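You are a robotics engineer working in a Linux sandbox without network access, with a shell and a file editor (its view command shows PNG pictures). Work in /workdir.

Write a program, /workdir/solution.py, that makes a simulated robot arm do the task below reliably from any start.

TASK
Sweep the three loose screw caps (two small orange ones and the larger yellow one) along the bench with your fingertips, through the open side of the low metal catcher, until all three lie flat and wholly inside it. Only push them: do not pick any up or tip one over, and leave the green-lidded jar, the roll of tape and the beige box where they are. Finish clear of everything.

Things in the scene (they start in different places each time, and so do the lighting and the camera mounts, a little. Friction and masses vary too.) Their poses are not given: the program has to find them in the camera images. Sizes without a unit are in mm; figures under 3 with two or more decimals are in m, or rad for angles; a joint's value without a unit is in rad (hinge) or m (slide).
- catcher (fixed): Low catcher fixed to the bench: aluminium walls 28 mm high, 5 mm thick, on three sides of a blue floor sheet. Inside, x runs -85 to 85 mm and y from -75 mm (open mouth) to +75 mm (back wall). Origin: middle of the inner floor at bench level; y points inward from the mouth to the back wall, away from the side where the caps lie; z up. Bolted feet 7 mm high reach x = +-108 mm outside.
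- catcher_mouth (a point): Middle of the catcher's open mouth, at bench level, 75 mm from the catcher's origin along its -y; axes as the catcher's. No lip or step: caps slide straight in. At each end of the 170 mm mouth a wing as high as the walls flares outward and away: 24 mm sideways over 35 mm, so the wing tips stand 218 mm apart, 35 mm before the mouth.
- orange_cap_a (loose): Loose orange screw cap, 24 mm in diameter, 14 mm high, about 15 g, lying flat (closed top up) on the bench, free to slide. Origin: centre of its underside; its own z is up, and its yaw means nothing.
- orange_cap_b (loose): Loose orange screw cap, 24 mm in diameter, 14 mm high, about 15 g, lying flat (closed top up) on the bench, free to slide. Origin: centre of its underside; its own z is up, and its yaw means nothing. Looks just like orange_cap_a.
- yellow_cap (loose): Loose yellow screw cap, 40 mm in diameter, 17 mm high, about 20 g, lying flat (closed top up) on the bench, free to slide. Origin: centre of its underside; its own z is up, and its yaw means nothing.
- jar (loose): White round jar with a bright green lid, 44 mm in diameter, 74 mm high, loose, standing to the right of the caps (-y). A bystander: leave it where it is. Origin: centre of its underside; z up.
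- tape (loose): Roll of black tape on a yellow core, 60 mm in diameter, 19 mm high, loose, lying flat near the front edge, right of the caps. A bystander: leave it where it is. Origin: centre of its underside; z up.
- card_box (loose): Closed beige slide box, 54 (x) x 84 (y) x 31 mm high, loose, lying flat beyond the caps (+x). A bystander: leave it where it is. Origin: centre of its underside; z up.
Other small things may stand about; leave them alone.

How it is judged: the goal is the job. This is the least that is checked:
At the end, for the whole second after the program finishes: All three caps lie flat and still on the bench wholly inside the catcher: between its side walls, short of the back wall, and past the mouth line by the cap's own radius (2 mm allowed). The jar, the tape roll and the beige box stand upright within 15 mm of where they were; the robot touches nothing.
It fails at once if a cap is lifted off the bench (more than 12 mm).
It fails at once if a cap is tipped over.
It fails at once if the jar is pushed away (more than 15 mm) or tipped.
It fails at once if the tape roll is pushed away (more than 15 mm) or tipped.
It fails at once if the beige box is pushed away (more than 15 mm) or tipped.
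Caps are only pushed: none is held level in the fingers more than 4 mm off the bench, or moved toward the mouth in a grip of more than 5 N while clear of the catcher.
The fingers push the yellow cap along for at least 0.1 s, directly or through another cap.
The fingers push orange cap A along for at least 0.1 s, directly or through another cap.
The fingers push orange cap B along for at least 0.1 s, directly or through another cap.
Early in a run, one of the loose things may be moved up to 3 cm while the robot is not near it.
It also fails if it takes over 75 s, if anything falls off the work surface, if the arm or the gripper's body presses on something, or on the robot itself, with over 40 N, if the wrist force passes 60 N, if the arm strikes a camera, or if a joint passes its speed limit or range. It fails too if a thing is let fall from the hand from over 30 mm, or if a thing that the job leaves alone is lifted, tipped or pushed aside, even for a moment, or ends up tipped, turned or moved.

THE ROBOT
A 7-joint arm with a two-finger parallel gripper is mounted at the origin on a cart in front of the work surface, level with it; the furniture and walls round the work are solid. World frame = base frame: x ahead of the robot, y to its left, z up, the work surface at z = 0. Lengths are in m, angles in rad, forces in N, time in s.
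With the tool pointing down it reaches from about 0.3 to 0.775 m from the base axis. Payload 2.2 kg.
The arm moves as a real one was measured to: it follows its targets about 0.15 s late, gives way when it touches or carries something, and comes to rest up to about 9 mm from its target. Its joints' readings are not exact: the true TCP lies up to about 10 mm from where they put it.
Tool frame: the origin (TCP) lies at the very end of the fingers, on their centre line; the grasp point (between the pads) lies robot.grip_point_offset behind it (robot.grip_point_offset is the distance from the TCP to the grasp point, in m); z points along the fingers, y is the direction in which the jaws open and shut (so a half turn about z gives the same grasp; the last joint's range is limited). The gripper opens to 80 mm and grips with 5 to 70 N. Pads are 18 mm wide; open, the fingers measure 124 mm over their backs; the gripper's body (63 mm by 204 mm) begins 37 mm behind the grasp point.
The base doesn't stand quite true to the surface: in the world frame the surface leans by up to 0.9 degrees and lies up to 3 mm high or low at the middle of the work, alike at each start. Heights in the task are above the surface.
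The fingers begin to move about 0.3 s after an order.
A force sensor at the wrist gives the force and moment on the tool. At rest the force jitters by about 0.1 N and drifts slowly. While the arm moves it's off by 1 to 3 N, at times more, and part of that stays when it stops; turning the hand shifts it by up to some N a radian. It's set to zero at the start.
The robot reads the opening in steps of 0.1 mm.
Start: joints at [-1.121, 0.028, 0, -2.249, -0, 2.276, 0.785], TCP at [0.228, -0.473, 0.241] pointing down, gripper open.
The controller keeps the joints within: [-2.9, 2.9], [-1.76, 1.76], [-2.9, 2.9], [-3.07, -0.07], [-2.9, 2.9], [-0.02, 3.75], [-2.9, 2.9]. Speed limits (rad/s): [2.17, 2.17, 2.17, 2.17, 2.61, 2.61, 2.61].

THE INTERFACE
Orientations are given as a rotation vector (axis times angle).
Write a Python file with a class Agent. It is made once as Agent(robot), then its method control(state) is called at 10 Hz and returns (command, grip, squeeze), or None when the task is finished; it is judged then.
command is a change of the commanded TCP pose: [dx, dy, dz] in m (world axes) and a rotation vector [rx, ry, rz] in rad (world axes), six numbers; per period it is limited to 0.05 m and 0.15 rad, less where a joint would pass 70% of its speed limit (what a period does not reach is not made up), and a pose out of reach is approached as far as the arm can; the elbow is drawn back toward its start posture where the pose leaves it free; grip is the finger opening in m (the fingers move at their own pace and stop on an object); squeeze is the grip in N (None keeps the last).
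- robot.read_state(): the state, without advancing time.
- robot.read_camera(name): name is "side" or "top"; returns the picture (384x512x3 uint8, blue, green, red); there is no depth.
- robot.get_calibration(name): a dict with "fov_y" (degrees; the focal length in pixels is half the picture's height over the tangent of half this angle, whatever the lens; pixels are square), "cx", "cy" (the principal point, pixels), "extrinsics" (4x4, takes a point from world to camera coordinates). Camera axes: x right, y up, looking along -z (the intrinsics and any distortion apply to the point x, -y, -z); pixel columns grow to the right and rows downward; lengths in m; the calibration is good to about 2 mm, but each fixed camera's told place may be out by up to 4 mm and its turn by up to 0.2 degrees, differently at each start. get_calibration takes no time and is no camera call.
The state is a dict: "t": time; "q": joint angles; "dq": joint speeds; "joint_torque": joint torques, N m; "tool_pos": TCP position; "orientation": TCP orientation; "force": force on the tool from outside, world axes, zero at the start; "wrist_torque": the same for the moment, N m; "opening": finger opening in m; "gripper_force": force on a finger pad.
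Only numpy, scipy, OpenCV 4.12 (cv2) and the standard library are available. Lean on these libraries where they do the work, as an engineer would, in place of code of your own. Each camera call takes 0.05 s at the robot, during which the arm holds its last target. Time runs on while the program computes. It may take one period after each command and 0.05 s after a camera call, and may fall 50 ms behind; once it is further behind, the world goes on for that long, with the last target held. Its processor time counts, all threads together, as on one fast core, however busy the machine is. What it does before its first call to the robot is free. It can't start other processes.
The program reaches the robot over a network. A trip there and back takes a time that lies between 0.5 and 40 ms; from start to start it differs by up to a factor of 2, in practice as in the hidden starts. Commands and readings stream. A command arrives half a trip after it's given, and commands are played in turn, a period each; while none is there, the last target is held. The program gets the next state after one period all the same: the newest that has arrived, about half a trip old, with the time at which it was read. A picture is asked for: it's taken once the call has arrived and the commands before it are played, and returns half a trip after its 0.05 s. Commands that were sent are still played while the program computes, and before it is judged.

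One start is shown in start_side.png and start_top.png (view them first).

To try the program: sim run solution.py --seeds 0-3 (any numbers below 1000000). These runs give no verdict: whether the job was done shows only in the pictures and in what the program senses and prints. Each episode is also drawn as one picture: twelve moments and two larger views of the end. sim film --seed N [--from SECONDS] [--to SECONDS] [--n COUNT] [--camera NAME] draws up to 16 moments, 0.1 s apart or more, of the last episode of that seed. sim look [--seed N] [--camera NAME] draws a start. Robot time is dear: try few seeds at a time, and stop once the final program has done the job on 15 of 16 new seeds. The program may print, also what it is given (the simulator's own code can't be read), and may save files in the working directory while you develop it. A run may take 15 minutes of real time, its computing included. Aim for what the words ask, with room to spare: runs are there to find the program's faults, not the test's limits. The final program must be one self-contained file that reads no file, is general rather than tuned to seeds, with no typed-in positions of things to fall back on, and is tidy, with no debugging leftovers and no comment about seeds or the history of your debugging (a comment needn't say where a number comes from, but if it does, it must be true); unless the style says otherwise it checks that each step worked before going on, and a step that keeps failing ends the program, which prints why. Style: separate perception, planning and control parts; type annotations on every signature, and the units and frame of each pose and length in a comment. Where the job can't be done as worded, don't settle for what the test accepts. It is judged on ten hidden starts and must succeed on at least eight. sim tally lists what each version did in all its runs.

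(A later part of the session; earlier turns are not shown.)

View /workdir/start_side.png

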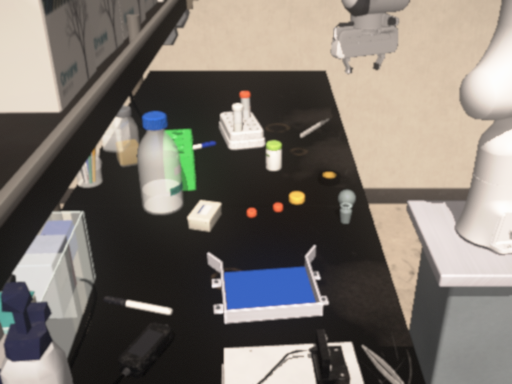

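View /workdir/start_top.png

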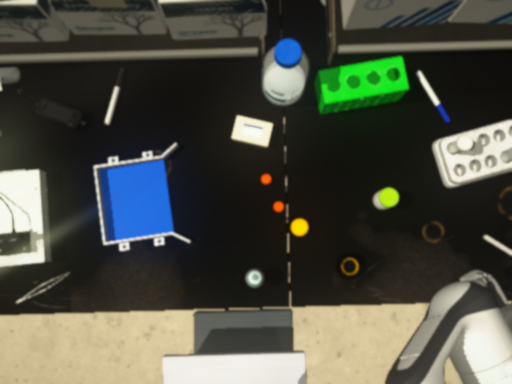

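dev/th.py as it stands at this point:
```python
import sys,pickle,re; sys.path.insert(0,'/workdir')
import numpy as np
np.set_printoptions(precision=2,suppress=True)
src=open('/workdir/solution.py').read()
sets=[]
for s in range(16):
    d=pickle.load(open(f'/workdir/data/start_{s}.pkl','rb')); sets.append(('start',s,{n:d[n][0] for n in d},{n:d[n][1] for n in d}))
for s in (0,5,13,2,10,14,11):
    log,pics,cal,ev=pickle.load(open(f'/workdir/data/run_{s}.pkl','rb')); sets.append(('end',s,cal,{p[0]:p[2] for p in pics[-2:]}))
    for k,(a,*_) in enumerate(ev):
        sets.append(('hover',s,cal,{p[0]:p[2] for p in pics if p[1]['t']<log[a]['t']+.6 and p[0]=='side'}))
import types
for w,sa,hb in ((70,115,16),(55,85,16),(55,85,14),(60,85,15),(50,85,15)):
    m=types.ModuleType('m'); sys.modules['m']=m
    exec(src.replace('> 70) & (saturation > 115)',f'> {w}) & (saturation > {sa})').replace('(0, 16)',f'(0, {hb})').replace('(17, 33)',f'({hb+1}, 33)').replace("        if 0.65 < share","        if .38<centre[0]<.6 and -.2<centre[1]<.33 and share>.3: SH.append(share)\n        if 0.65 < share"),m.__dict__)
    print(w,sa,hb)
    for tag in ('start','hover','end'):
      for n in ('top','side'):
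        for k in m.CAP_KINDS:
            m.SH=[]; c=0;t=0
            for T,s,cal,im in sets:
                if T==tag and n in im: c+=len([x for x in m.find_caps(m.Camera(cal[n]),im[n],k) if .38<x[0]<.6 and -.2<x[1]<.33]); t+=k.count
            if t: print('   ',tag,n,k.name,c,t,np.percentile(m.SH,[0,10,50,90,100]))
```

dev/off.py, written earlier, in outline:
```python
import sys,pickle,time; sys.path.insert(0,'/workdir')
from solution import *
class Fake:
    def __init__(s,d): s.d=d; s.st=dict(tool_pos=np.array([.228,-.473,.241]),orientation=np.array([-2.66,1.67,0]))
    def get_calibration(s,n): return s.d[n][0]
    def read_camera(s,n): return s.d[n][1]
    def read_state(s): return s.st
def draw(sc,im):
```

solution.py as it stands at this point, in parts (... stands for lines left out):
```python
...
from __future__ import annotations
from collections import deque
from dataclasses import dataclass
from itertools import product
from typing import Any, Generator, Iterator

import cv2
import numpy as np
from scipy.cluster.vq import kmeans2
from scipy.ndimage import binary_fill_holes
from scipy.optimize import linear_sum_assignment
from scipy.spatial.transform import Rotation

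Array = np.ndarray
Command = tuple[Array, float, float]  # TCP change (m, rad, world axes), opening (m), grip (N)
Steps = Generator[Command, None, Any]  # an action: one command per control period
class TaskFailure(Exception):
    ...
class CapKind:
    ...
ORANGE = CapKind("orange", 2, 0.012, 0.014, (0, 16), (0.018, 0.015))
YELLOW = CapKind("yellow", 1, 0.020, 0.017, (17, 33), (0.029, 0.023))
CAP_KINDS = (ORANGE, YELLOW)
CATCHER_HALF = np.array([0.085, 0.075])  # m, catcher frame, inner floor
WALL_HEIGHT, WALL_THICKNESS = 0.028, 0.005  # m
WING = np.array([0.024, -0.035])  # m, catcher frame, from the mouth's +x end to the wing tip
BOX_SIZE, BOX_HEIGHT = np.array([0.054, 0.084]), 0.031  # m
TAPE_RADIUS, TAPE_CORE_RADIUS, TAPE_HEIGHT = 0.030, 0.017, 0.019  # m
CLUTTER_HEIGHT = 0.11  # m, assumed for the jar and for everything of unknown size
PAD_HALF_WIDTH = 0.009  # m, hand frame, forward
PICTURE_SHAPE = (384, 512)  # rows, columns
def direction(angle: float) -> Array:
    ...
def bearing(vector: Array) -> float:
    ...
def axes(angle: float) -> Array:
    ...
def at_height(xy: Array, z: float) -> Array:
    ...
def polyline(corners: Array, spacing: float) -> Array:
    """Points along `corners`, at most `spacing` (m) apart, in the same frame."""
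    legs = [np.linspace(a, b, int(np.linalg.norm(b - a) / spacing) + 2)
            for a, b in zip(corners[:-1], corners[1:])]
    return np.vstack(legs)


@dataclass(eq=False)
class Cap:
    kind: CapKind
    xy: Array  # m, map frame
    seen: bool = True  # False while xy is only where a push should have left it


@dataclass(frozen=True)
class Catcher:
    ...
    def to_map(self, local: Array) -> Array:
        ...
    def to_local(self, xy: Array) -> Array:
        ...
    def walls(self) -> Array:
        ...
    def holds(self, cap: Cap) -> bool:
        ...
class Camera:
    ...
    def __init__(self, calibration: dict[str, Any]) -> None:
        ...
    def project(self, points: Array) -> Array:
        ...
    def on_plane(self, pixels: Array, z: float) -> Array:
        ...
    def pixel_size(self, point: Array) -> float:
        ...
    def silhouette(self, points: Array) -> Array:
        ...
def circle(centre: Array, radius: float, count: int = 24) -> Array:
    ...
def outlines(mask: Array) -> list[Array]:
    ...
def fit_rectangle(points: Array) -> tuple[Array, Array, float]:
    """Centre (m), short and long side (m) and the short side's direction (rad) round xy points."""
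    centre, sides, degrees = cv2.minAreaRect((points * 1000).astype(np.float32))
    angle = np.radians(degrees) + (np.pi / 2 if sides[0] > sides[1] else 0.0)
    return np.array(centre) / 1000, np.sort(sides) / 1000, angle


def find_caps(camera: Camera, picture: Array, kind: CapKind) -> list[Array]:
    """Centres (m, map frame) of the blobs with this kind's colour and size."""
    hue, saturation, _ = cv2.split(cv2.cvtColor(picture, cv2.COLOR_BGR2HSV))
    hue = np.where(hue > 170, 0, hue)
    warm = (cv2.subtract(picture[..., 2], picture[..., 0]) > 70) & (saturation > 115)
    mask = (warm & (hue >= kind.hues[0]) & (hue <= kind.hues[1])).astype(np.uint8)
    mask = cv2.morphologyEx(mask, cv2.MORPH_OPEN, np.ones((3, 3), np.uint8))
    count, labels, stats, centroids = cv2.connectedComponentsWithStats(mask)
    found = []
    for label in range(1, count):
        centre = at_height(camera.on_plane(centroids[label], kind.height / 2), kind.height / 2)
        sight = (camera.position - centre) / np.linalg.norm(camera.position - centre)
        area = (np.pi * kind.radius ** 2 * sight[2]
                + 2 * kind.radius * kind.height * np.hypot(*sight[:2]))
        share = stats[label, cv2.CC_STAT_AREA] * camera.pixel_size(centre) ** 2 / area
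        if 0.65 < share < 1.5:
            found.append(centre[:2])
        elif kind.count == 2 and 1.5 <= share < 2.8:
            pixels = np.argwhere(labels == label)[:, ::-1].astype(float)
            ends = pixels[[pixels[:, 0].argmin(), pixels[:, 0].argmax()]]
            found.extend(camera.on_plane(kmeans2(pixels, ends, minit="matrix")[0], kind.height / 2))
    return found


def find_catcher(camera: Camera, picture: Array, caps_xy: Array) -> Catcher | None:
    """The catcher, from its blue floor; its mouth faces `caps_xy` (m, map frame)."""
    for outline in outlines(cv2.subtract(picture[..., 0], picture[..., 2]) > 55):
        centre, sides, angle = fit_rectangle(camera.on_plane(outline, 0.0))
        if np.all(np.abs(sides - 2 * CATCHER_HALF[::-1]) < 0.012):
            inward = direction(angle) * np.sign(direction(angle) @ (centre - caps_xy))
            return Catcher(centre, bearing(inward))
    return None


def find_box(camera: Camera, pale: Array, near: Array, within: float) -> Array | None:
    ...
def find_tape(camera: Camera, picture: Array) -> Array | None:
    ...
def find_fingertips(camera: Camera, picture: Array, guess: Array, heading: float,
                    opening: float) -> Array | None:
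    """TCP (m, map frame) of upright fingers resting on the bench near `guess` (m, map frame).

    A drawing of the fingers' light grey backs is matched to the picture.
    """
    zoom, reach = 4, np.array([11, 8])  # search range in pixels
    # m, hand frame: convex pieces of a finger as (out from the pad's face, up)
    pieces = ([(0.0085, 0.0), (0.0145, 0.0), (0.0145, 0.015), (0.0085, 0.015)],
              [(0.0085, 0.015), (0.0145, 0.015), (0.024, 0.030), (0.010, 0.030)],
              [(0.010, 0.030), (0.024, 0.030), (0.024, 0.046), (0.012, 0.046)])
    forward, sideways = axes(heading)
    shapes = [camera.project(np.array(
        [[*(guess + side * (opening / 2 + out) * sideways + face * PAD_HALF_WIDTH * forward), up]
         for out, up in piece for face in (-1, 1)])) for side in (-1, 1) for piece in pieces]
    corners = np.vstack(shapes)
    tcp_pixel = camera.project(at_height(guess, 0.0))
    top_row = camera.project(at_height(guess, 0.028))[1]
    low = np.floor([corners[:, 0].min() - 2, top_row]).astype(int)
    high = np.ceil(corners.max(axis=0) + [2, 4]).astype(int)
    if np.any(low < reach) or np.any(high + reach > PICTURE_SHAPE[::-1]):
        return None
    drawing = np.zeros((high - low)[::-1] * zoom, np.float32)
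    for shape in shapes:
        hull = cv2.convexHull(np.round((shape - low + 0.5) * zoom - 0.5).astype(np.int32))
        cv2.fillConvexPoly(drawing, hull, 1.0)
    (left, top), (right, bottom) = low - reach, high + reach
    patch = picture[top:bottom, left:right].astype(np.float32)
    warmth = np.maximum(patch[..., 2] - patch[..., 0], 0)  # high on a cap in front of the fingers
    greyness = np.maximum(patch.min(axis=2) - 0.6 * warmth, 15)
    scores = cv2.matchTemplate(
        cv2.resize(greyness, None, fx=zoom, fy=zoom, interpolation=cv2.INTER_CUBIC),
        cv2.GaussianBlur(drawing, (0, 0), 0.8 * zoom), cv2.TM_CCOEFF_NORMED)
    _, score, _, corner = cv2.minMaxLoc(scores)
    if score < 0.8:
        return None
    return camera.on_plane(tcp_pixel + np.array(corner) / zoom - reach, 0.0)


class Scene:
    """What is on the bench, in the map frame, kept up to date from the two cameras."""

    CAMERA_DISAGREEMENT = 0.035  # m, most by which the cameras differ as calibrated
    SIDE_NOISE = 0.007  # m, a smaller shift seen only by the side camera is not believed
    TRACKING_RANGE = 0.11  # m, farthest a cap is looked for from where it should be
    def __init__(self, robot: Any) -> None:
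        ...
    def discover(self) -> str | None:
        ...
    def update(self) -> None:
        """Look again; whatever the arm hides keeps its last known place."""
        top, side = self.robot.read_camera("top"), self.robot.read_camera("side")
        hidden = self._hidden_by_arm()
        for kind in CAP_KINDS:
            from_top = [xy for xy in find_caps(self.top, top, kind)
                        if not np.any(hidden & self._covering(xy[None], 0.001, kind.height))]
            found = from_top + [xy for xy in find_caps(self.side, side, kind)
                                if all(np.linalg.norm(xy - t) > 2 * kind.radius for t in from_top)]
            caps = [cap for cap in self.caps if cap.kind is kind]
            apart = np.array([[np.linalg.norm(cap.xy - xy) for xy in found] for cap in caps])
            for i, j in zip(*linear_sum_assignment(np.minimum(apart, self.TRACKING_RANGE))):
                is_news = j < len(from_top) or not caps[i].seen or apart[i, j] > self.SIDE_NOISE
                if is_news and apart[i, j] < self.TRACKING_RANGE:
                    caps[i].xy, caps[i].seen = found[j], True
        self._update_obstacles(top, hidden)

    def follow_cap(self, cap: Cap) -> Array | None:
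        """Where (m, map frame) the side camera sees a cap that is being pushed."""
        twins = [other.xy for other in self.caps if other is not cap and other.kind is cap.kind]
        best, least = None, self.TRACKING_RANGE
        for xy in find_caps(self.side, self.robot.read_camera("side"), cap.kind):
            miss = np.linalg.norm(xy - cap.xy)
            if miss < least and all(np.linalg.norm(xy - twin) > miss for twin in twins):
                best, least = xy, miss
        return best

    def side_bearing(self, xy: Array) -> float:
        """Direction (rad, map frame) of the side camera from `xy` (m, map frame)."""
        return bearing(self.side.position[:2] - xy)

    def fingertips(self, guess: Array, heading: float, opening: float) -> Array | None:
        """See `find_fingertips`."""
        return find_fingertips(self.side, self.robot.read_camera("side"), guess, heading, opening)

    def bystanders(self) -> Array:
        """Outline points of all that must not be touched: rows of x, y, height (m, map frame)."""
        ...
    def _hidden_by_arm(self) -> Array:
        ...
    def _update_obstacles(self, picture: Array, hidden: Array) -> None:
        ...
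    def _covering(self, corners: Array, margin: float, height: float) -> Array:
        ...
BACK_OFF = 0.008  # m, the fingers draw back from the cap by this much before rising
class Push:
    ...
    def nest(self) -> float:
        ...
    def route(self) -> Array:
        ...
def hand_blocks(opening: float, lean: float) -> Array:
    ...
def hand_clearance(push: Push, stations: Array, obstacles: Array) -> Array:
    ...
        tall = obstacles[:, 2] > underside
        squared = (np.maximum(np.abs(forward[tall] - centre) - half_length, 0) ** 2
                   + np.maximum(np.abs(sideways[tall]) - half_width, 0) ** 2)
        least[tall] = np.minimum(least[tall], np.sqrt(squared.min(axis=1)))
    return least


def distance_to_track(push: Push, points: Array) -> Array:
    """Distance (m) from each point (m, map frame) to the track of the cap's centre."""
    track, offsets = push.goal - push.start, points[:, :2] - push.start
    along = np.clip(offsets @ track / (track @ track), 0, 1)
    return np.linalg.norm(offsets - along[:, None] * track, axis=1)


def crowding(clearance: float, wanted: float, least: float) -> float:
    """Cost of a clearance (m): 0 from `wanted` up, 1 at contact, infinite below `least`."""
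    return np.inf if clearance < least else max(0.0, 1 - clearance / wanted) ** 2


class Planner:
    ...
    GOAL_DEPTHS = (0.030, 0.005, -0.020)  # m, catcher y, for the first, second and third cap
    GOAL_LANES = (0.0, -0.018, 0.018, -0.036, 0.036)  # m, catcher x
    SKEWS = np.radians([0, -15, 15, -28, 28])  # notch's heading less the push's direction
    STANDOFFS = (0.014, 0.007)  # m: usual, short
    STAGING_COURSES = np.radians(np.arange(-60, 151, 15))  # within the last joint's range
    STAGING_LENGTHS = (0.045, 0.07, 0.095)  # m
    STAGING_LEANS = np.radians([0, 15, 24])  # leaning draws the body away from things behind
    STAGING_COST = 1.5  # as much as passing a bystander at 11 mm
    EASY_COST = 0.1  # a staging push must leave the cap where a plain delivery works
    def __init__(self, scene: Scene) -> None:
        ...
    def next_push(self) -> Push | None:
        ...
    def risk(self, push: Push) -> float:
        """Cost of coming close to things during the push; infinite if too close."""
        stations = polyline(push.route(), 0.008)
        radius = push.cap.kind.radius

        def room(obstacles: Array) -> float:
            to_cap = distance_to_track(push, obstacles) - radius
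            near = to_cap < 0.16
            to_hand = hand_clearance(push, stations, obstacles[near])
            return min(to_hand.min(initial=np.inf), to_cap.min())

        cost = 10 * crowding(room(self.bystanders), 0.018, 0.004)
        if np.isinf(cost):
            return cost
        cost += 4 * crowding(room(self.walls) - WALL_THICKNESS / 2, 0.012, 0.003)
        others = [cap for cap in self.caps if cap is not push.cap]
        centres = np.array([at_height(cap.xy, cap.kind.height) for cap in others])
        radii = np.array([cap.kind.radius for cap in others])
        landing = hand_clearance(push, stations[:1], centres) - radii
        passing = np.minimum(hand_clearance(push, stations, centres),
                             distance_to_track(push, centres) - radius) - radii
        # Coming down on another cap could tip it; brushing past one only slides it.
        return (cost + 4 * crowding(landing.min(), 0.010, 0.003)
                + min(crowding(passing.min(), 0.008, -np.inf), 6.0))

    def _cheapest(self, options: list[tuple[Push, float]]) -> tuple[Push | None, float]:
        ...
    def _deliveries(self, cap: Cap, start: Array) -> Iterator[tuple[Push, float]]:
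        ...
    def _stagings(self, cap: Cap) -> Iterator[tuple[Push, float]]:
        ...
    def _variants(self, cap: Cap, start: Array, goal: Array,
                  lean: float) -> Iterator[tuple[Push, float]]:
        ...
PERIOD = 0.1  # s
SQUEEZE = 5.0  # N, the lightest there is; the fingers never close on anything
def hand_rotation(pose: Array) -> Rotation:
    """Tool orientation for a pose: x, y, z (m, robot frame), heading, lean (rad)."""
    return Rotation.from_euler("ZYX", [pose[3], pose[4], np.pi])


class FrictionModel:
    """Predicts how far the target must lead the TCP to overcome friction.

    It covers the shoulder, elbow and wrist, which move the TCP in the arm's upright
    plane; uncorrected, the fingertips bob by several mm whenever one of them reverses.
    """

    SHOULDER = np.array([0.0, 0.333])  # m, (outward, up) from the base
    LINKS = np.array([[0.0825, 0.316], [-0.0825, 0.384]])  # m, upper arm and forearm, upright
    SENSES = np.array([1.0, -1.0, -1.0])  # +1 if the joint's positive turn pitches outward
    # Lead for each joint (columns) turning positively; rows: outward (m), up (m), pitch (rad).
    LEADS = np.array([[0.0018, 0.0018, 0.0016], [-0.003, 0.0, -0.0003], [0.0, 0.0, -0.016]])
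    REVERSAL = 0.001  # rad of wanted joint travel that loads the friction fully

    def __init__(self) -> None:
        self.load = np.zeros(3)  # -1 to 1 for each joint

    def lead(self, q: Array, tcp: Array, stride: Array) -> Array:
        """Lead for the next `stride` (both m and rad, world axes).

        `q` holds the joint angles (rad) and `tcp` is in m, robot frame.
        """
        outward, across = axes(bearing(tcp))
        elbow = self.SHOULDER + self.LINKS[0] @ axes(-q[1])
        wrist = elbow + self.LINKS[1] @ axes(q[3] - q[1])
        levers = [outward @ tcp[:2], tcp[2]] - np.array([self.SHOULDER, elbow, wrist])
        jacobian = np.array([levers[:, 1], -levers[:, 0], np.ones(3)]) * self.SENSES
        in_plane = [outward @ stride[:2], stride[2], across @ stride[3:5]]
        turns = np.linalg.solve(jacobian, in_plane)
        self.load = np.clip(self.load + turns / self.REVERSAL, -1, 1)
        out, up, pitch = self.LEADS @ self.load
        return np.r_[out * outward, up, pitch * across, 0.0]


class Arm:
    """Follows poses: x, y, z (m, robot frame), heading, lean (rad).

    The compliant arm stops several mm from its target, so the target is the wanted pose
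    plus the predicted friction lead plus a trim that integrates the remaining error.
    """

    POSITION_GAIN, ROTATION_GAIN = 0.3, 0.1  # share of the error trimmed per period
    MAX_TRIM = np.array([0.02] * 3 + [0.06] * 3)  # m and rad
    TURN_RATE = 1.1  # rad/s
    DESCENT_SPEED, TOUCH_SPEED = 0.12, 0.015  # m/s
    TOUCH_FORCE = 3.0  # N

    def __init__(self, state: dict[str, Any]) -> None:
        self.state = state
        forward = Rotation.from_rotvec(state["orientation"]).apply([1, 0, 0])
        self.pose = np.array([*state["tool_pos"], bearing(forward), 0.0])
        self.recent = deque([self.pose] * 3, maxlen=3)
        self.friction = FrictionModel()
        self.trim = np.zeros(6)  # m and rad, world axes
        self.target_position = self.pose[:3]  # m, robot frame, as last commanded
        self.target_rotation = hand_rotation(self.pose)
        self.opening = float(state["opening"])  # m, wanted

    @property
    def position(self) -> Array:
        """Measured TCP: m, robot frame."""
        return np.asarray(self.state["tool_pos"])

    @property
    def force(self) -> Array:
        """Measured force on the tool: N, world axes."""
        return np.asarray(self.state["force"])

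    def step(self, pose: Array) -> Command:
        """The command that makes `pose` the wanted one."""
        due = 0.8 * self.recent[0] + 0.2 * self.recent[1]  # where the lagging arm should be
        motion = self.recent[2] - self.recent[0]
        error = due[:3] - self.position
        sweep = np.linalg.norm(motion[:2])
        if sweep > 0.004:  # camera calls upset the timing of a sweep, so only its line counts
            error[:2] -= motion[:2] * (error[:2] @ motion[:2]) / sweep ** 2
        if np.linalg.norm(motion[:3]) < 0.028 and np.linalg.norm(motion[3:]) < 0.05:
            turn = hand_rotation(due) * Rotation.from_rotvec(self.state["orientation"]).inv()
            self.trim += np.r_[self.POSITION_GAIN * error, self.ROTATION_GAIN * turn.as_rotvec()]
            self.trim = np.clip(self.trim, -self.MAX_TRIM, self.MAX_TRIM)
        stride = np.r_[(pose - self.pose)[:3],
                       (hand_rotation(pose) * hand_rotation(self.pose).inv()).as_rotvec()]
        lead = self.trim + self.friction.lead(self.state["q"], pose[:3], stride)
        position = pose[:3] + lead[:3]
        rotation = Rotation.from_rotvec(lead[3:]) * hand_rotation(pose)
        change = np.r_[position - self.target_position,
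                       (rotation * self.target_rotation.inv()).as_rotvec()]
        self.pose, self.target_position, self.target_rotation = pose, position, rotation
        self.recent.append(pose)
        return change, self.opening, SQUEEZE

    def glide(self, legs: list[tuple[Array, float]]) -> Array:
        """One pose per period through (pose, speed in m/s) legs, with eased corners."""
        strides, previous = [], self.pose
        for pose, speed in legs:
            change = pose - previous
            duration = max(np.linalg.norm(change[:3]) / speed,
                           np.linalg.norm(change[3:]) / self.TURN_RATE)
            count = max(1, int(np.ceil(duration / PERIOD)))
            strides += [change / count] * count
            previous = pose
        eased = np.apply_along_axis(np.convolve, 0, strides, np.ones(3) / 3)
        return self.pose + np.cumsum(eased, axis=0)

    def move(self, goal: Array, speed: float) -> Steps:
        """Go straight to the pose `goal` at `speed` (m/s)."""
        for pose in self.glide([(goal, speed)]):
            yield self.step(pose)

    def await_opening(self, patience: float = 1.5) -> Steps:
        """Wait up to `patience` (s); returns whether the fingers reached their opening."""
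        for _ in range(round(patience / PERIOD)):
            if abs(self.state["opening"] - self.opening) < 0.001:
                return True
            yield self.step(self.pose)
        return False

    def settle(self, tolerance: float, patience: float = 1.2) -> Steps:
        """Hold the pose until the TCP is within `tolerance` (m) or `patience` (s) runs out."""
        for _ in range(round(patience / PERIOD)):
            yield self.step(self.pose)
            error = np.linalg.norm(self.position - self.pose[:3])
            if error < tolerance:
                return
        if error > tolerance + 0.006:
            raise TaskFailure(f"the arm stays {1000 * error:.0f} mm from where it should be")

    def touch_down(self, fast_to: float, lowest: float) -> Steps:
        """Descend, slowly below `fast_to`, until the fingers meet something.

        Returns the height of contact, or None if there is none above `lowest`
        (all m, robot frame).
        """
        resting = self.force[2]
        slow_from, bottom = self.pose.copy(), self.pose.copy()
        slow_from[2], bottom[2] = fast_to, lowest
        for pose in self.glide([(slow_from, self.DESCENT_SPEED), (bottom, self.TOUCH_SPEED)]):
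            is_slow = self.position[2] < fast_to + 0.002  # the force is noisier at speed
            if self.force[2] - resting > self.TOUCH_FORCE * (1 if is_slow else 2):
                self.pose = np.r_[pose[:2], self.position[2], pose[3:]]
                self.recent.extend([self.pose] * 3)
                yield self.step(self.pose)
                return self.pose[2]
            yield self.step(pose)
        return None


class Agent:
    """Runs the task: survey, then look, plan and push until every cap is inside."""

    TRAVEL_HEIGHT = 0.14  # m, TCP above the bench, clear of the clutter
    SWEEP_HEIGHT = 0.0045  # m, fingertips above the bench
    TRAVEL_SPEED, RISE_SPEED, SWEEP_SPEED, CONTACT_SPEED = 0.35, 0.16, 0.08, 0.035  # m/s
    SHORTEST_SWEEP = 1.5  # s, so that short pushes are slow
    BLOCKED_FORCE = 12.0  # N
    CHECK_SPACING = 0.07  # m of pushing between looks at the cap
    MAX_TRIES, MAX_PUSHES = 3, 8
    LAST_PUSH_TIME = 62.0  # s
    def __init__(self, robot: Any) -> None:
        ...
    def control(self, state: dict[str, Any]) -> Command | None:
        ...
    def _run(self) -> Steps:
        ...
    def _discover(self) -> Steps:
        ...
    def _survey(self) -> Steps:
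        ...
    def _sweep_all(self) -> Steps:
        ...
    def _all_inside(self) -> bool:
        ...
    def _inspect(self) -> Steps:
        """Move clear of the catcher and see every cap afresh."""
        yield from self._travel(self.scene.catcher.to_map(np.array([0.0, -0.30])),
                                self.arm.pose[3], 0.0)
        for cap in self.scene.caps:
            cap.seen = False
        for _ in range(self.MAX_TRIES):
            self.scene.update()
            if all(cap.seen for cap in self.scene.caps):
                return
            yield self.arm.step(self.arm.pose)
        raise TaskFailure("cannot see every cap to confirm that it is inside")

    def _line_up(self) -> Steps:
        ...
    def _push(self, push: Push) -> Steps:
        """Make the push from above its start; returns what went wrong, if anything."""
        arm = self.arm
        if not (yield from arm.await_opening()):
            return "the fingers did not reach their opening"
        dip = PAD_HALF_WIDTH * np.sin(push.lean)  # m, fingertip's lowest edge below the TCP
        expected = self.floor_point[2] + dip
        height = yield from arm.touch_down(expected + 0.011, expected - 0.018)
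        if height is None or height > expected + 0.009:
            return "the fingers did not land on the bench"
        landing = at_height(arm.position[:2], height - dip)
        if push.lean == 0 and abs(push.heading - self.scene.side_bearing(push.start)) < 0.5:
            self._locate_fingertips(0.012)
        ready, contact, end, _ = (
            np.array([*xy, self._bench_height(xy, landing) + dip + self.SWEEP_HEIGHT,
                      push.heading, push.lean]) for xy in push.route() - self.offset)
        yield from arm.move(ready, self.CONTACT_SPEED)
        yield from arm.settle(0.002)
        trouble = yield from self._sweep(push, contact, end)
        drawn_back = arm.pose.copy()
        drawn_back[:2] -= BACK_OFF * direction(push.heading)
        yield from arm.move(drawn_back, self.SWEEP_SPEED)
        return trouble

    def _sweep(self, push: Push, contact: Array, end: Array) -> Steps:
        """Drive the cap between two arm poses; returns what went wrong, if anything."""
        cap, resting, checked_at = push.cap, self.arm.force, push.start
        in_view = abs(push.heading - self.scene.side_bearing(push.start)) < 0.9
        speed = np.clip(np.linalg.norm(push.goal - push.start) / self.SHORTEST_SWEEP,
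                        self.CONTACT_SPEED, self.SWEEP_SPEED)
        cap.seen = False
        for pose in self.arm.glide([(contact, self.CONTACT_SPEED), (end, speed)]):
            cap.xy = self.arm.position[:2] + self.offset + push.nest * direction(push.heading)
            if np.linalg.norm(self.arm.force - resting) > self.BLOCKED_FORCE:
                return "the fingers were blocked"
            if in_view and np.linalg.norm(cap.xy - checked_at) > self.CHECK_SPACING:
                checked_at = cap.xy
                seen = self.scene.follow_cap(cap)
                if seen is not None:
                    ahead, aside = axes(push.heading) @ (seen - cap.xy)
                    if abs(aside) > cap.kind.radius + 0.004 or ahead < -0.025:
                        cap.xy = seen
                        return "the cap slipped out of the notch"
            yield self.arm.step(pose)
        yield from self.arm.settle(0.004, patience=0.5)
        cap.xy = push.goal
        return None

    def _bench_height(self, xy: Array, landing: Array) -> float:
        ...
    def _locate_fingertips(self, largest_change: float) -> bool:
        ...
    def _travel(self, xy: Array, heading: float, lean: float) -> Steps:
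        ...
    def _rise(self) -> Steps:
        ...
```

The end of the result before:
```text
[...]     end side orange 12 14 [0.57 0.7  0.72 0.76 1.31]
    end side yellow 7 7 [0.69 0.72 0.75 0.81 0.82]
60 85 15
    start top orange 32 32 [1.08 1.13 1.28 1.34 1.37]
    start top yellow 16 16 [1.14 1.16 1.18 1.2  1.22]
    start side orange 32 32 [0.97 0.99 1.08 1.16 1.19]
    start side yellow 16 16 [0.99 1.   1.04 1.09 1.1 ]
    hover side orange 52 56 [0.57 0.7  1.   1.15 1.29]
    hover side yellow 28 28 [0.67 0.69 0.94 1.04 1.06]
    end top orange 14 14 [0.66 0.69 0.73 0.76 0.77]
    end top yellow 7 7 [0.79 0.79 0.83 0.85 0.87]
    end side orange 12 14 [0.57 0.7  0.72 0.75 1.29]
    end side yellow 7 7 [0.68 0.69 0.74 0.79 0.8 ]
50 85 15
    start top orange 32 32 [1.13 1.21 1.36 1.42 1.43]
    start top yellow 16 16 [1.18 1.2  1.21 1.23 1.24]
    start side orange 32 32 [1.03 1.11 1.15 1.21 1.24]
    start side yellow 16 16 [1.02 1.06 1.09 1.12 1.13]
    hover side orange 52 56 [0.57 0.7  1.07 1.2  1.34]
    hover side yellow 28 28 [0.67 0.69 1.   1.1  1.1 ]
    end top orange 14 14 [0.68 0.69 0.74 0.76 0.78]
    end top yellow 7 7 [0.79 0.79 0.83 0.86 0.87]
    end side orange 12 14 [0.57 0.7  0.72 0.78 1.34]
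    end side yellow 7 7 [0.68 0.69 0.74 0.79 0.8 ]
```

```bash
cd /workdir; python3 - <<'E'
s=open('solution.py').read()
s=s.replace("(17, 33)","(15, 33)")
s=s.replace("> 70) & (saturation > 115)","> 65) & (saturation > 90)")
s=s.replace('''    mask = cv2.morphologyEx(mask, cv2.MORPH_OPEN, np.ones((3, 3), np.uint8))
''','''    mask = cv2.morphologyEx(mask, cv2.MORPH_OPEN, np.ones((3, 3), np.uint8))
    # The catcher's blue bleeds into the rim of a cap lying on it: give that rim back.
    mask |= binary_dilation(mask) & binary_dilation(blue_pixels(picture), iterations=3)
''')
s=s.replace('''def find_caps(''','''def blue_pixels(picture: Array) -> Array:
    """Mask of the pixels as blue as the catcher's floor."""
    return cv2.subtract(picture[..., 0], picture[..., 2]) > 55


def find_caps(''')
s=s.replace("outlines(cv2.subtract(picture[..., 0], picture[..., 2]) > 55)","outlines(blue_pixels(picture))")
s=s.replace("import binary_fill_holes","import binary_dilation, binary_fill_holes")
s=s.replace("0.65 < share < 1.5:","0.65 < share < 1.6:").replace("1.5 <= share < 2.8","1.6 <= share < 3.0")
s=s.replace('''    seen: bool = True  # False while xy is only where a push should have left it''','''    seen_by: str | None = "top"  # the camera that gave xy; None if xy is only expected''')
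s=s.replace('''                is_news = j < len(from_top) or not caps[i].seen or apart[i, j] > self.SIDE_NOISE
                if is_news and apart[i, j] < self.TRACKING_RANGE:
                    caps[i].xy, caps[i].seen = found[j], True''','''                camera = "top" if j < len(from_top) else "side"
                is_worse = caps[i].seen_by == "top" and camera == "side"
                if (self.SIDE_NOISE if is_worse else 0.0) <= apart[i, j] < self.TRACKING_RANGE:
                    caps[i].xy, caps[i].seen_by = found[j], camera''')
s=s.replace("# m, a smaller shift seen only by the side camera is not believed","# m, least shift for which the side camera overrules the top one")
s=s.replace("cap.seen = False","cap.seen_by = None").replace("all(cap.seen for cap","all(cap.seen_by for cap")
s=s.replace("np.linalg.norm(self.arm.force - resting) > self.BLOCKED_FORCE","np.linalg.norm((self.arm.force - resting)[:2]) > self.BLOCKED_FORCE")
s=s.replace("BLOCKED_FORCE = 12.0  # N","BLOCKED_FORCE = 12.0  # N, along the bench")
s=s.replace("yield from arm.settle(0.002)","yield from arm.settle(0.003, patience=0.4)")
open('solution.py','w').write(s)
E
sed -i 's/p.cap.seen)/p.cap.seen_by)/' dev/wrap.txt
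sed -i 's/for w,sa,hb in .*/for w,sa,hb in ((65,90,16),):/' dev/th.py; python3 dev/th.py; sed -i 's/, \[ ((sc.cap_near.*caps\])/)/' dev/off.py; python3 dev/off.py | grep -v "^  " | head -16; sed -n '/^class Agent/,$p' solution.py
```

```text
65 90 16
    start top orange 32 32 [1.19 1.2  1.27 1.31 1.33]
    start top yellow 16 16 [1.14 1.15 1.16 1.19 1.21]
    start side orange 32 32 [0.93 0.97 1.05 1.11 1.19]
    start side yellow 16 16 [0.95 0.97 1.02 1.07 1.09]
    hover side orange 56 56 [0.4  0.86 0.97 1.11 1.9 ]
    hover side yellow 28 28 [0.77 0.81 0.94 1.03 1.03]
    end top orange 14 14 [0.95 0.97 1.03 1.06 1.06]
    end top yellow 7 7 [0.98 0.99 1.03 1.05 1.06]
    end side orange 14 14 [0.4  0.79 0.95 1.49 1.9 ]
    end side yellow 7 7 [0.77 0.82 0.9  0.95 0.97]
0 None 0.065 [  3.852 -10.235   0.   ] [ 0.339 -0.273]
1 None 0.059 [-1.498  8.029  0.   ] [ 0.342 -0.254]
2 None 0.057 [ -2.021 -12.757   0.   ] [ 0.349 -0.263]
3 None 0.062 [1.09  6.006 0.   ] [ 0.355 -0.291]
4 None 0.056 [-6.561 -2.339  0.   ] [ 0.349 -0.271]
5 None 0.059 [-0.981  2.208  0.   ] [ 0.34  -0.262]
6 None 0.058 [ 1.497 -2.934  0.   ] [ 0.339 -0.295]
7 None 0.059 [1.361 3.14  0.   ] [ 0.35  -0.297]
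8 None 0.056 [ 1.098 13.242  0.   ] [ 0.337 -0.286]
9 None 0.056 [  1.157 -11.091   0.   ] [ 0.356 -0.259]
10 None 0.058 [ 0.289 -5.709  0.   ] [ 0.342 -0.257]
11 None 0.056 [-13.489   2.374   0.   ] [ 0.341 -0.281]
12 None 0.056 [-1.497  5.195  0.   ] [ 0.352 -0.26 ]
13 None 0.060 [4.693 3.162 0.   ] [ 0.357 -0.277]
14 None 0.057 [-4.935  2.752  0.   ] [ 0.344 -0.279]
15 None 0.057 [ 2.517 -0.912  0.   ] [ 0.344 -0.258]
class Agent:
    """Runs the task: survey, then look, plan and push until every cap is inside."""

    TRAVEL_HEIGHT = 0.14  # m, TCP above the bench, clear of the clutter
    SWEEP_HEIGHT = 0.0045  # m, fingertips above the bench
    TRAVEL_SPEED, RISE_SPEED, SWEEP_SPEED, CONTACT_SPEED = 0.35, 0.16, 0.08, 0.035  # m/s
    SHORTEST_SWEEP = 1.5  # s, so that short pushes are slow
    BLOCKED_FORCE = 12.0  # N, along the bench
    CHECK_SPACING = 0.07  # m of pushing between looks at the cap
    MAX_TRIES, MAX_PUSHES = 3, 8
    LAST_PUSH_TIME = 62.0  # s

    def __init__(self, robot: Any) -> None:
        cv2.setNumThreads(1)
        self.scene = Scene(robot)
        self.arm = Arm(robot.read_state())
        self.offset = np.zeros(2)  # m, map xy less robot xy
        self.floor_point = np.zeros(3)  # m, robot frame, where the catcher's floor was touched
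        self.steps = self._run()

    def control(self, state: dict[str, Any]) -> Command | None:
        self.arm.state = state
        return next(self.steps, None)

    def _run(self) -> Steps:
        try:
            yield from self._discover()
            yield from self._survey()
            yield from self._sweep_all()
            print("Done: all three caps are seen inside the catcher.")
        except TaskFailure as failure:
            print(f"Giving up: {failure}.")
            yield from self._rise()

    def _discover(self) -> Steps:
        for _ in range(self.MAX_TRIES):
            missing = self.scene.discover()
            if missing is None:
                return
            yield self.arm.step(self.arm.pose)
        raise TaskFailure(f"cannot find {missing}")

    def _survey(self) -> Steps:
        """Touch the catcher's empty floor to learn its height and the map-to-robot offset."""
        spot = self.scene.catcher.to_map(np.array([0.0, -0.03]))
        self.arm.opening = ORANGE.openings[0]
        yield from self._travel(spot, self.scene.side_bearing(spot), 0.0)
        for _ in range(self.MAX_TRIES):
            height = yield from self.arm.touch_down(0.018, -0.025)
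            if height is None:
                raise TaskFailure("cannot feel the catcher's floor")
            self.floor_point = at_height(self.arm.position[:2], height)
            located = self._locate_fingertips(0.035)
            yield from self._rise()
            if located:
                return
        raise TaskFailure("cannot see the fingertips")

    def _sweep_all(self) -> Steps:
        failures = 0
        for _ in range(self.MAX_PUSHES):
            self.scene.update()
            if self._all_inside():
                yield from self._inspect()
                if self._all_inside():
                    return
            push = yield from self._line_up()
            if self.arm.state["t"] > self.LAST_PUSH_TIME:
                raise TaskFailure("no time is left for another push")
            trouble = yield from self._push(push)
            yield from self._rise()
            failures = failures + 1 if trouble else 0
            if trouble:
                print(f"Push of the {push.cap.kind.name} cap stopped: {trouble}.")
            if failures == self.MAX_TRIES:
                raise TaskFailure(f"{failures} pushes in a row failed")
        raise TaskFailure(f"a cap is still outside after {self.MAX_PUSHES} pushes")

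    def _all_inside(self) -> bool:
        return all(self.scene.catcher.holds(cap) for cap in self.scene.caps)

    def _inspect(self) -> Steps:
        """Move clear of the catcher and see every cap afresh."""
        yield from self._travel(self.scene.catcher.to_map(np.array([0.0, -0.30])),
                                self.arm.pose[3], 0.0)
        for cap in self.scene.caps:
            cap.seen_by = None
        for _ in range(self.MAX_TRIES):
            self.scene.update()
            if all(cap.seen_by for cap in self.scene.caps):
                return
            yield self.arm.step(self.arm.pose)
        raise TaskFailure("cannot see every cap to confirm that it is inside")

    def _line_up(self) -> Steps:
        """Plan a push and hover over its start; returns it once a last look bears it out."""
        for _ in range(self.MAX_TRIES):
            planner = Planner(self.scene)
            push = planner.next_push()
            if push is None:
                raise TaskFailure("no push keeps clear of the other things")
            planned_risk = planner.risk(push)
            self.arm.opening = push.opening
            yield from self._travel(push.route()[0], push.heading, push.lean)
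            self.scene.update()
            in_place = np.linalg.norm(push.cap.xy - push.start) < 0.004
            if in_place and Planner(self.scene).risk(push) < planned_risk + 1.5:
                return push
        raise TaskFailure("the scene keeps changing")

    def _push(self, push: Push) -> Steps:
        """Make the push from above its start; returns what went wrong, if anything."""
        arm = self.arm
        if not (yield from arm.await_opening()):
            return "the fingers did not reach their opening"
        dip = PAD_HALF_WIDTH * np.sin(push.lean)  # m, fingertip's lowest edge below the TCP
        expected = self.floor_point[2] + dip
        height = yield from arm.touch_down(expected + 0.011, expected - 0.018)
        if height is None or height > expected + 0.009:
            return "the fingers did not land on the bench"
        landing = at_height(arm.position[:2], height - dip)
        if push.lean == 0 and abs(push.heading - self.scene.side_bearing(push.start)) < 0.5:
            self._locate_fingertips(0.012)
        ready, contact, end, _ = (
            np.array([*xy, self._bench_height(xy, landing) + dip + self.SWEEP_HEIGHT,
                      push.heading, push.lean]) for xy in push.route() - self.offset)
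        yield from arm.move(ready, self.CONTACT_SPEED)
        yield from arm.settle(0.003, patience=0.4)
        trouble = yield from self._sweep(push, contact, end)
        drawn_back = arm.pose.copy()
        drawn_back[:2] -= BACK_OFF * direction(push.heading)
        yield from arm.move(drawn_back, self.SWEEP_SPEED)
        return trouble

    def _sweep(self, push: Push, contact: Array, end: Array) -> Steps:
        """Drive the cap between two arm poses; returns what went wrong, if anything."""
        cap, resting, checked_at = push.cap, self.arm.force, push.start
        in_view = abs(push.heading - self.scene.side_bearing(push.start)) < 0.9
        speed = np.clip(np.linalg.norm(push.goal - push.start) / self.SHORTEST_SWEEP,
                        self.CONTACT_SPEED, self.SWEEP_SPEED)
        cap.seen_by = None
        for pose in self.arm.glide([(contact, self.CONTACT_SPEED), (end, speed)]):
            cap.xy = self.arm.position[:2] + self.offset + push.nest * direction(push.heading)
            if np.linalg.norm((self.arm.force - resting)[:2]) > self.BLOCKED_FORCE:
                return "the fingers were blocked"
            if in_view and np.linalg.norm(cap.xy - checked_at) > self.CHECK_SPACING:
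                checked_at = cap.xy
                seen = self.scene.follow_cap(cap)
                if seen is not None:
                    ahead, aside = axes(push.heading) @ (seen - cap.xy)
                    if abs(aside) > cap.kind.radius + 0.004 or ahead < -0.025:
                        cap.xy = seen
                        return "the cap slipped out of the notch"
            yield self.arm.step(pose)
        yield from self.arm.settle(0.004, patience=0.5)
        cap.xy = push.goal
        return None

    def _bench_height(self, xy: Array, landing: Array) -> float:
        """Height under `xy` on the slope from `landing` to the catcher (all m, robot frame)."""
        span = self.floor_point - landing
        share = (xy - landing[:2]) @ span[:2] / max(span[:2] @ span[:2], 0.1 ** 2)
        return landing[2] + share * span[2]

    def _locate_fingertips(self, largest_change: float) -> bool:
        """Correct the offset, by up to `largest_change` (m), with the fingers on the bench."""
        guess = self.arm.position[:2] + self.offset
        seen = self.scene.fingertips(guess, self.arm.pose[3], self.arm.state["opening"])
        if seen is None or np.linalg.norm(seen - guess) > largest_change:
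            return False
        self.offset = self.offset + seen - guess
        return True

    def _travel(self, xy: Array, heading: float, lean: float) -> Steps:
        """Move, above the clutter, to over `xy` (m, map frame)."""
        pose = np.array([*(xy - self.offset), self.floor_point[2] + self.TRAVEL_HEIGHT,
                         heading, lean])
        yield from self.arm.move(pose, self.TRAVEL_SPEED)
        yield from self.arm.settle(0.005)

    def _rise(self) -> Steps:
        pose = self.arm.pose.copy()
        pose[2] = max(pose[2], self.floor_point[2] + self.TRAVEL_HEIGHT)
        yield from self.arm.move(pose, self.RISE_SPEED)
```

```bash
cd /workdir; python3 - <<'E'
s=open('solution.py').read()
s=s.replace('''    pieces = ([(0.0085, 0.0), (0.0145, 0.0), (0.0145, 0.015), (0.0085, 0.015)],
              [(0.0085, 0.015), (0.0145, 0.015), (0.024, 0.030), (0.010, 0.030)],
              [(0.010, 0.030), (0.024, 0.030), (0.024, 0.046), (0.012, 0.046)])''','''    pieces = ([(0.0085, 0.001), (0.0145, 0.001), (0.0145, 0.016), (0.0085, 0.016)],
              [(0.0085, 0.016), (0.0145, 0.016), (0.024, 0.031), (0.010, 0.031)],
              [(0.010, 0.031), (0.024, 0.031), (0.024, 0.046), (0.012, 0.046)])''')
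s=s.replace("TURN_RATE = 1.1","TURN_RATE = 1.0").replace("= 0.35, 0.16, 0.08, 0.035","= 0.33, 0.16, 0.08, 0.035")
s=s.replace('''        yield from self.arm.settle(0.005)
''','''        yield from self.arm.settle(0.005)
        if np.linalg.norm(self.arm.turn_to(pose)) > 0.1:
            raise TaskFailure("the hand cannot be turned the way the push needs")
''')
s=s.replace('''            turn = hand_rotation(due) * Rotation.from_rotvec(self.state["orientation"]).inv()
            self.trim += np.r_[self.POSITION_GAIN * error, self.ROTATION_GAIN * turn.as_rotvec()]
''','''            self.trim += np.r_[self.POSITION_GAIN * error, self.ROTATION_GAIN * self.turn_to(due)]
''')
s=s.replace('''    def step(self, pose''','''    def turn_to(self, pose: Array) -> Array:
        """Rotation vector (rad, world axes) from the measured orientation to that of `pose`."""
        measured = Rotation.from_rotvec(self.state["orientation"])
        return (hand_rotation(pose) * measured.inv()).as_rotvec()

    def step(self, pose''')
s=s.replace('''        """Hold the pose until the TCP is within `tolerance` (m) or `patience` (s) runs out."""''','''        """Hold the pose until the TCP is within `tolerance` (m) or `patience` (s) runs out.

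        Friction may keep it a little further off; much further is a failure.
        """''').replace("tolerance + 0.006","tolerance + 0.008")
open('solution.py','w').write(s)
E
cat solution.py dev/wrap.txt > dev/fault.py; cat >> dev/fault.py <<'E'
_B=Agent
class Agent(_B):
    n=0
    def _locate_fingertips(s,m):
        ok=super()._locate_fingertips(m); s.n+=1
        if s.n==2: s.offset=s.offset+[.024,0]
        return ok
    def _push(s,p):
        r=yield from super()._push(p)
        if s.n==2: s.offset=s.offset-[.024,0]; s.n+=1
        return r
E
sim run dev/fault.py --seeds 6-6; mv data/r_*.pkl data/run_6.pkl
```

```text
seed 6: ran (54.95 s, 0.59 s of it while the program computed)
  peaks (forces smoothed over 0.04 s; joint_speed as a share of its limit): {'wrist_N': 13.03, 'joint_speed': 0.51}
  printed:
      6.1   tips True [-2.9  5.7] z -1.4
      7.3 moved [array([-17.7,  -9.2]), array([0., 0.]), array([0. , 0.1])] [0. 0.] [0. 0.]
      8.9 yellow [536.6 -14.5] [484.1 256.8] hd 101 skew 0 lean 0 op 0.029 so 0.014 risk 0.00 room 52
     11.3   tips True [-1.1  3.4] z 1.5
     18.4    cap vs cradle (ahead,aside) [10.6  4.7] side
     20.5 orange [ 472.8 -161.2] [500.5 230.8] hd 114 skew 28 lean 0 op 0.018 so 0.014 risk 0.00 room 18
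     22.9   tips True [-1.1  2. ] z 2.2
     31.3    cap vs cradle (ahead,aside) [ 5.  -0.1] side
     34.1 orange [435.9 -70.2] [479.4 -58.6] hd 15 skew 0 lean 15 op 0.018 so 0.014 risk 0.00 room 25
     40.9    cap vs cradle (ahead,aside) [0.8 4.3] side
     43.0 orange [479.  -54.2] [463.1 208. ] hd 93 skew 0 lean 0 op 0.018 so 0.014 risk 0.00 room 21
     45.4   tips True [-1.1  4.4] z 1.0
    Done: all three caps are seen inside the catcher.
     53.4 final local [array([14.8,  4.5]), array([-21.2, -22.8]), array([-8.3, 40.5])]
seed 6 drawn, picture: /workdir/pics/film_25_6.png
1 run
```

```bash
cd /workdir; sed -i 's/\[.024,0\]/[-.033,0]/g' dev/fault.py; sim run dev/fault.py --seeds 15-15; mv data/r_*.pkl data/run_15.pkl
```

```text
seed 15: ran (22.67 s, 1.2 s of it while the program computed)
  peaks (forces smoothed over 0.04 s; joint_speed as a share of its limit): {'wrist_N': 10.95, 'joint_speed': 0.28}
  printed:
      6.2   tips True [-4.8  9.4] z -1.6
      7.4 moved [array([ 0. , -0.2]), array([-12.1, -23.6]), array([0., 0.])] [0. 0.] [0. 0.]
      9.2 orange [471.1 -35.1] [495.1 285.7] hd 86 skew 0 lean 0 op 0.018 so 0.014 risk 0.00 room 30
     11.7   tips True [-2.6  5.7] z 1.0
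     19.9    cap vs cradle (ahead,aside) [0. 0.] None
    Giving up: no push keeps clear of the other things.
     21.3 final local [array([ 116.2, -254. ]), array([-0., 30.]), array([  29.5, -404.4])]
seed 15 drawn, picture: /workdir/pics/film_26_15.png
1 run
```

View /workdir/pics/film_26_15.png

```bash
cd /workdir; cat > dev/v4.py <<'E'
from off import *
log,pics,cal,ev=pickle.load(open('/workdir/data/run_15.pkl','rb'))
sc=Scene(Fake({n:(cal[n],pics[n=='side'][2]) for n in cal})); sc.discover()
for n,st,im in pics: print(n,'%.1f'%st['t'],st['tool_pos'],find_caps(getattr(sc,n),im,ORANGE))
E
cd dev; python3 v4.py
```

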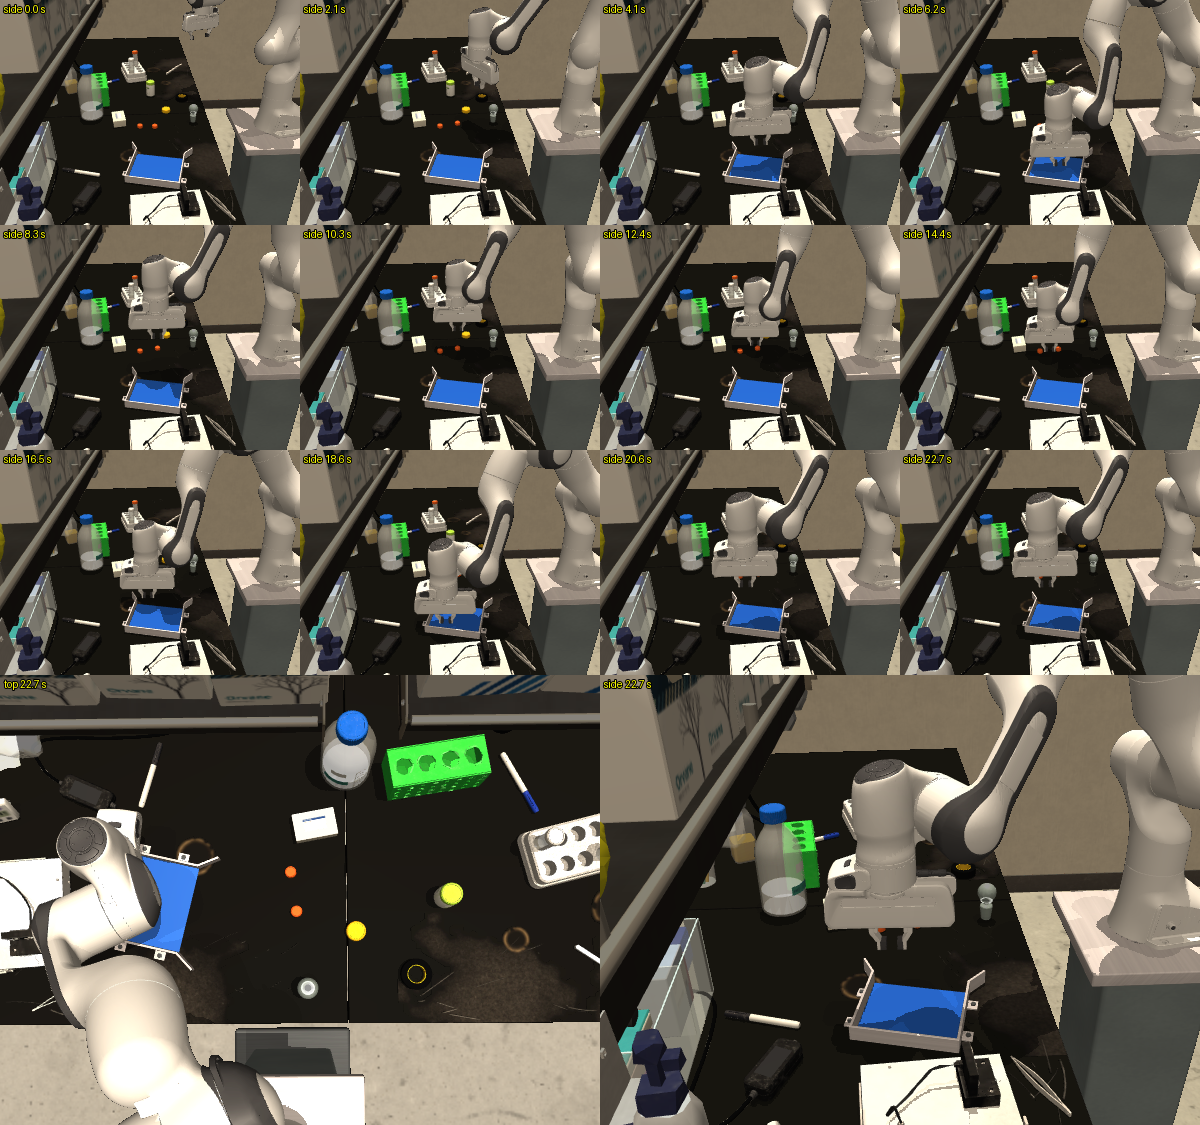

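```text
top 0.1 [ 0.228 -0.473  0.241] [array([ 0.546, -0.017]), array([ 0.483, -0.012])]
side 0.1 [ 0.228 -0.473  0.241] [array([ 0.593, -0.988]), array([ 0.573, -0.989]), array([ 0.545, -0.018]), array([ 0.483, -0.011])]
side 6.3 [ 0.481  0.227 -0.002] [array([ 0.594, -0.984]), array([ 0.575, -0.991])]
top 7.5 [0.485 0.226 0.137] [array([ 0.546, -0.017]), array([ 0.471, -0.035])]
side 7.6 [0.484 0.226 0.141] [array([ 0.594, -0.984]), array([ 0.575, -0.991]), array([ 0.472, -0.029]), array([ 0.545, -0.018])]
top 9.3 [ 0.472 -0.074  0.137] [array([ 0.546, -0.015])]
side 9.4 [ 0.474 -0.073  0.138] [array([ 0.593, -0.986]), array([ 0.574, -0.989]), array([ 0.471, -0.033]), array([ 0.545, -0.016])]
side 11.8 [ 0.475 -0.075  0.001] [array([ 0.593, -0.986]), array([ 0.574, -0.989]), array([ 0.471, -0.033]), array([ 0.545, -0.016])]
side 15.0 [0.511 0.023 0.006] [array([ 0.593, -0.986]), array([ 0.574, -0.989])]
side 16.0 [0.517 0.094 0.003] [array([ 0.593, -0.986]), array([ 0.574, -0.989])]
side 17.0 [0.522 0.164 0.004] [array([ 0.594, -0.986]), array([ 0.575, -0.991])]
side 18.0 [0.527 0.234 0.003] [array([ 0.594, -0.986]), array([ 0.575, -0.991])]
top 19.9 [0.531 0.257 0.138] [array([ 0.546, -0.017]), array([ 0.468, -0.028])]
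side 20.0 [0.529 0.256 0.142] []
```

```bash
cd /workdir; python3 - <<'E'
s=open('solution.py').read()
s=s.replace('''@dataclass(eq=False)
class Cap:''','''def distance_to_segment(points: Array, start: Array, end: Array) -> Array:
    """Distance (m) from xy points to the segment from `start` to `end`, all in one frame."""
    span, offsets = end - start, points - start
    along = np.clip(offsets @ span / max(span @ span, 1e-12), 0, 1)
    return np.linalg.norm(offsets - along[..., None] * span, axis=-1)


@dataclass(eq=False)
class Cap:''')
s=s.replace('''None if xy is only expected
''','''None if xy is only expected
    pushed_from: Array | None = None  # m, map frame; set from a push until the cap is next seen

    def surprise(self, xy: Array) -> float:
        """How far (m) `xy` (m, map frame) is from where this cap could be.

        A pushed cap may have been left anywhere along the way, but its end is likeliest.
        """
        from_expected = float(np.linalg.norm(xy - self.xy))
        if self.pushed_from is None:
            return from_expected
        return float(distance_to_segment(xy, self.pushed_from, self.xy)) + 0.05 * from_expected
''')
s=s.replace("[[np.linalg.norm(cap.xy - xy) for xy in found]","[[cap.surprise(xy) for xy in found]")
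s=s.replace("caps[i].xy, caps[i].seen_by = found[j], camera","caps[i].xy, caps[i].seen_by, caps[i].pushed_from = found[j], camera, None")
s=s.replace("TRACKING_RANGE = 0.11  # m, farthest a cap is looked for from where it should be","TRACKING_RANGE = 0.08  # m, farthest a cap is looked for from where it could be")
a=s.index("    def follow_cap("); b=s.index("    def side_bearing(")
s=s[:a]+'''    def follow_cap(self, cap: Cap) -> Array | None:
        """Where (m, map frame) a cap that is being pushed can be seen, if anywhere.

        The side camera looks into the notch; the top one finds a cap left behind.
        """
        twins = [other for other in self.caps if other is not cap and other.kind is cap.kind]
        for name, camera in (("side", self.side), ("top", self.top)):
            found = [xy for xy in find_caps(camera, self.robot.read_camera(name), cap.kind)
                     if cap.surprise(xy) < self.TRACKING_RANGE
                     and all(cap.surprise(xy) < twin.surprise(xy) for twin in twins)]
            if found:
                return min(found, key=cap.surprise)
        return None

'''+s[b:]
a=s.index("def distance_to_track("); b=s.index("def crowding(")
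s=s[:a]+s[b:]
s=s.replace("distance_to_track(push, obstacles) - radius","distance_to_segment(obstacles[:, :2], push.start, push.goal) - radius")
s=s.replace('''        passing = np.minimum(hand_clearance(push, stations, centres),
                             distance_to_track(push, centres) - radius) - radii
''','''        to_cap = distance_to_segment(centres[:, :2], push.start, push.goal) - radius
        passing = np.minimum(hand_clearance(push, stations, centres), to_cap) - radii
''')
s=s.replace('''        cap.seen_by = None
        for pose''','''        cap.seen_by, cap.pushed_from = None, push.start
        for pose''')
s=s.replace('''                        cap.xy = seen
                        return "the cap slipped''','''                        return "the cap slipped''')
a=s.index("        for _ in range(self.MAX_TRIES):\n            planner"); b=s.index("    def _push(")
s=s[:a]+'''        for _ in range(self.MAX_TRIES):
            planner = Planner(self.scene)
            push = planner.next_push()
            if push is None:
                reason = "no push keeps clear of the other things"
                yield from self._travel(self.scene.catcher.centre, self.scene.catcher.inward, 0.0)
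                self.scene.update()  # from here the arm hides least of the bench
                continue
            planned_risk = planner.risk(push)
            self.arm.opening = push.opening
            yield from self._travel(push.route()[0], push.heading, push.lean)
            self.scene.update()
            in_place = np.linalg.norm(push.cap.xy - push.start) < 0.004
            if in_place and Planner(self.scene).risk(push) < planned_risk + 1.5:
                return push
            reason = "the scene keeps changing"
        raise TaskFailure(reason)

'''+s[b:]
open('solution.py','w').write(s)
f=open('dev/fault.py').read(); open('dev/fault.py','w').write(s+open('dev/wrap.txt').read()+f[f.index('_B=Agent'):])
E
sim run dev/fault.py --seeds 15-15; mv data/r_*.pkl data/run_15.pkl
```

```text
seed 15: ran (64.66 s, 0.53 s of it while the program computed)
  peaks (forces smoothed over 0.04 s; joint_speed as a share of its limit): {'wrist_N': 13.13, 'joint_speed': 0.38}
  printed:
      6.2   tips True [-4.8  9.4] z -1.6
      7.4 moved [array([ 0. , -0.2]), array([-12.1, -23.6]), array([0., 0.])] [0. 0.] [0. 0.]
      9.2 orange [471.1 -35.1] [495.1 285.7] hd 86 skew 0 lean 0 op 0.018 so 0.014 risk 0.00 room 30
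     11.7   tips True [-2.6  5.7] z 1.0
    Push of the orange cap stopped: the cap slipped out of the notch.
     16.5    cap vs cradle (ahead,aside) [-67.9   3.9] side
     17.6 orange [468.  -27.6] [495.1 285.7] hd 85 skew 0 lean 0 op 0.018 so 0.014 risk 0.00 room 26
     20.0   tips True [-2.5  6.9] z 0.8
     27.4    cap vs cradle (ahead,aside) [4.8 2.8] side
     29.1 orange [545.5 -17. ] [489.6 261.3] hd 101 skew 0 lean 0 op 0.018 so 0.014 risk 0.81 room 17
     31.5   tips True [-3.1  6.9] z 1.6
     38.4    cap vs cradle (ahead,aside) [3.7 2.5] side
     41.3 yellow [ 427.6 -144.5] [ 466.6 -167. ] hd -30 skew 0 lean 0 op 0.029 so 0.014 risk 0.00 room 32
     48.1    cap vs cradle (ahead,aside) [ 5.7 -1.3] side
     50.7 yellow [ 470.8 -170.9] [448.9 244.9] hd 93 skew 0 lean 0 op 0.029 so 0.014 risk 0.00 room 19
     53.1   tips True [-1.2  5.4] z 2.0
    Done: all three caps are seen inside the catcher.
     63.1 final local [array([-3.6,  4.5]), array([-2.6, 29.6]), array([-40.1, -23.1])]
seed 15 drawn, picture: /workdir/pics/film_27_15.png
1 run
```

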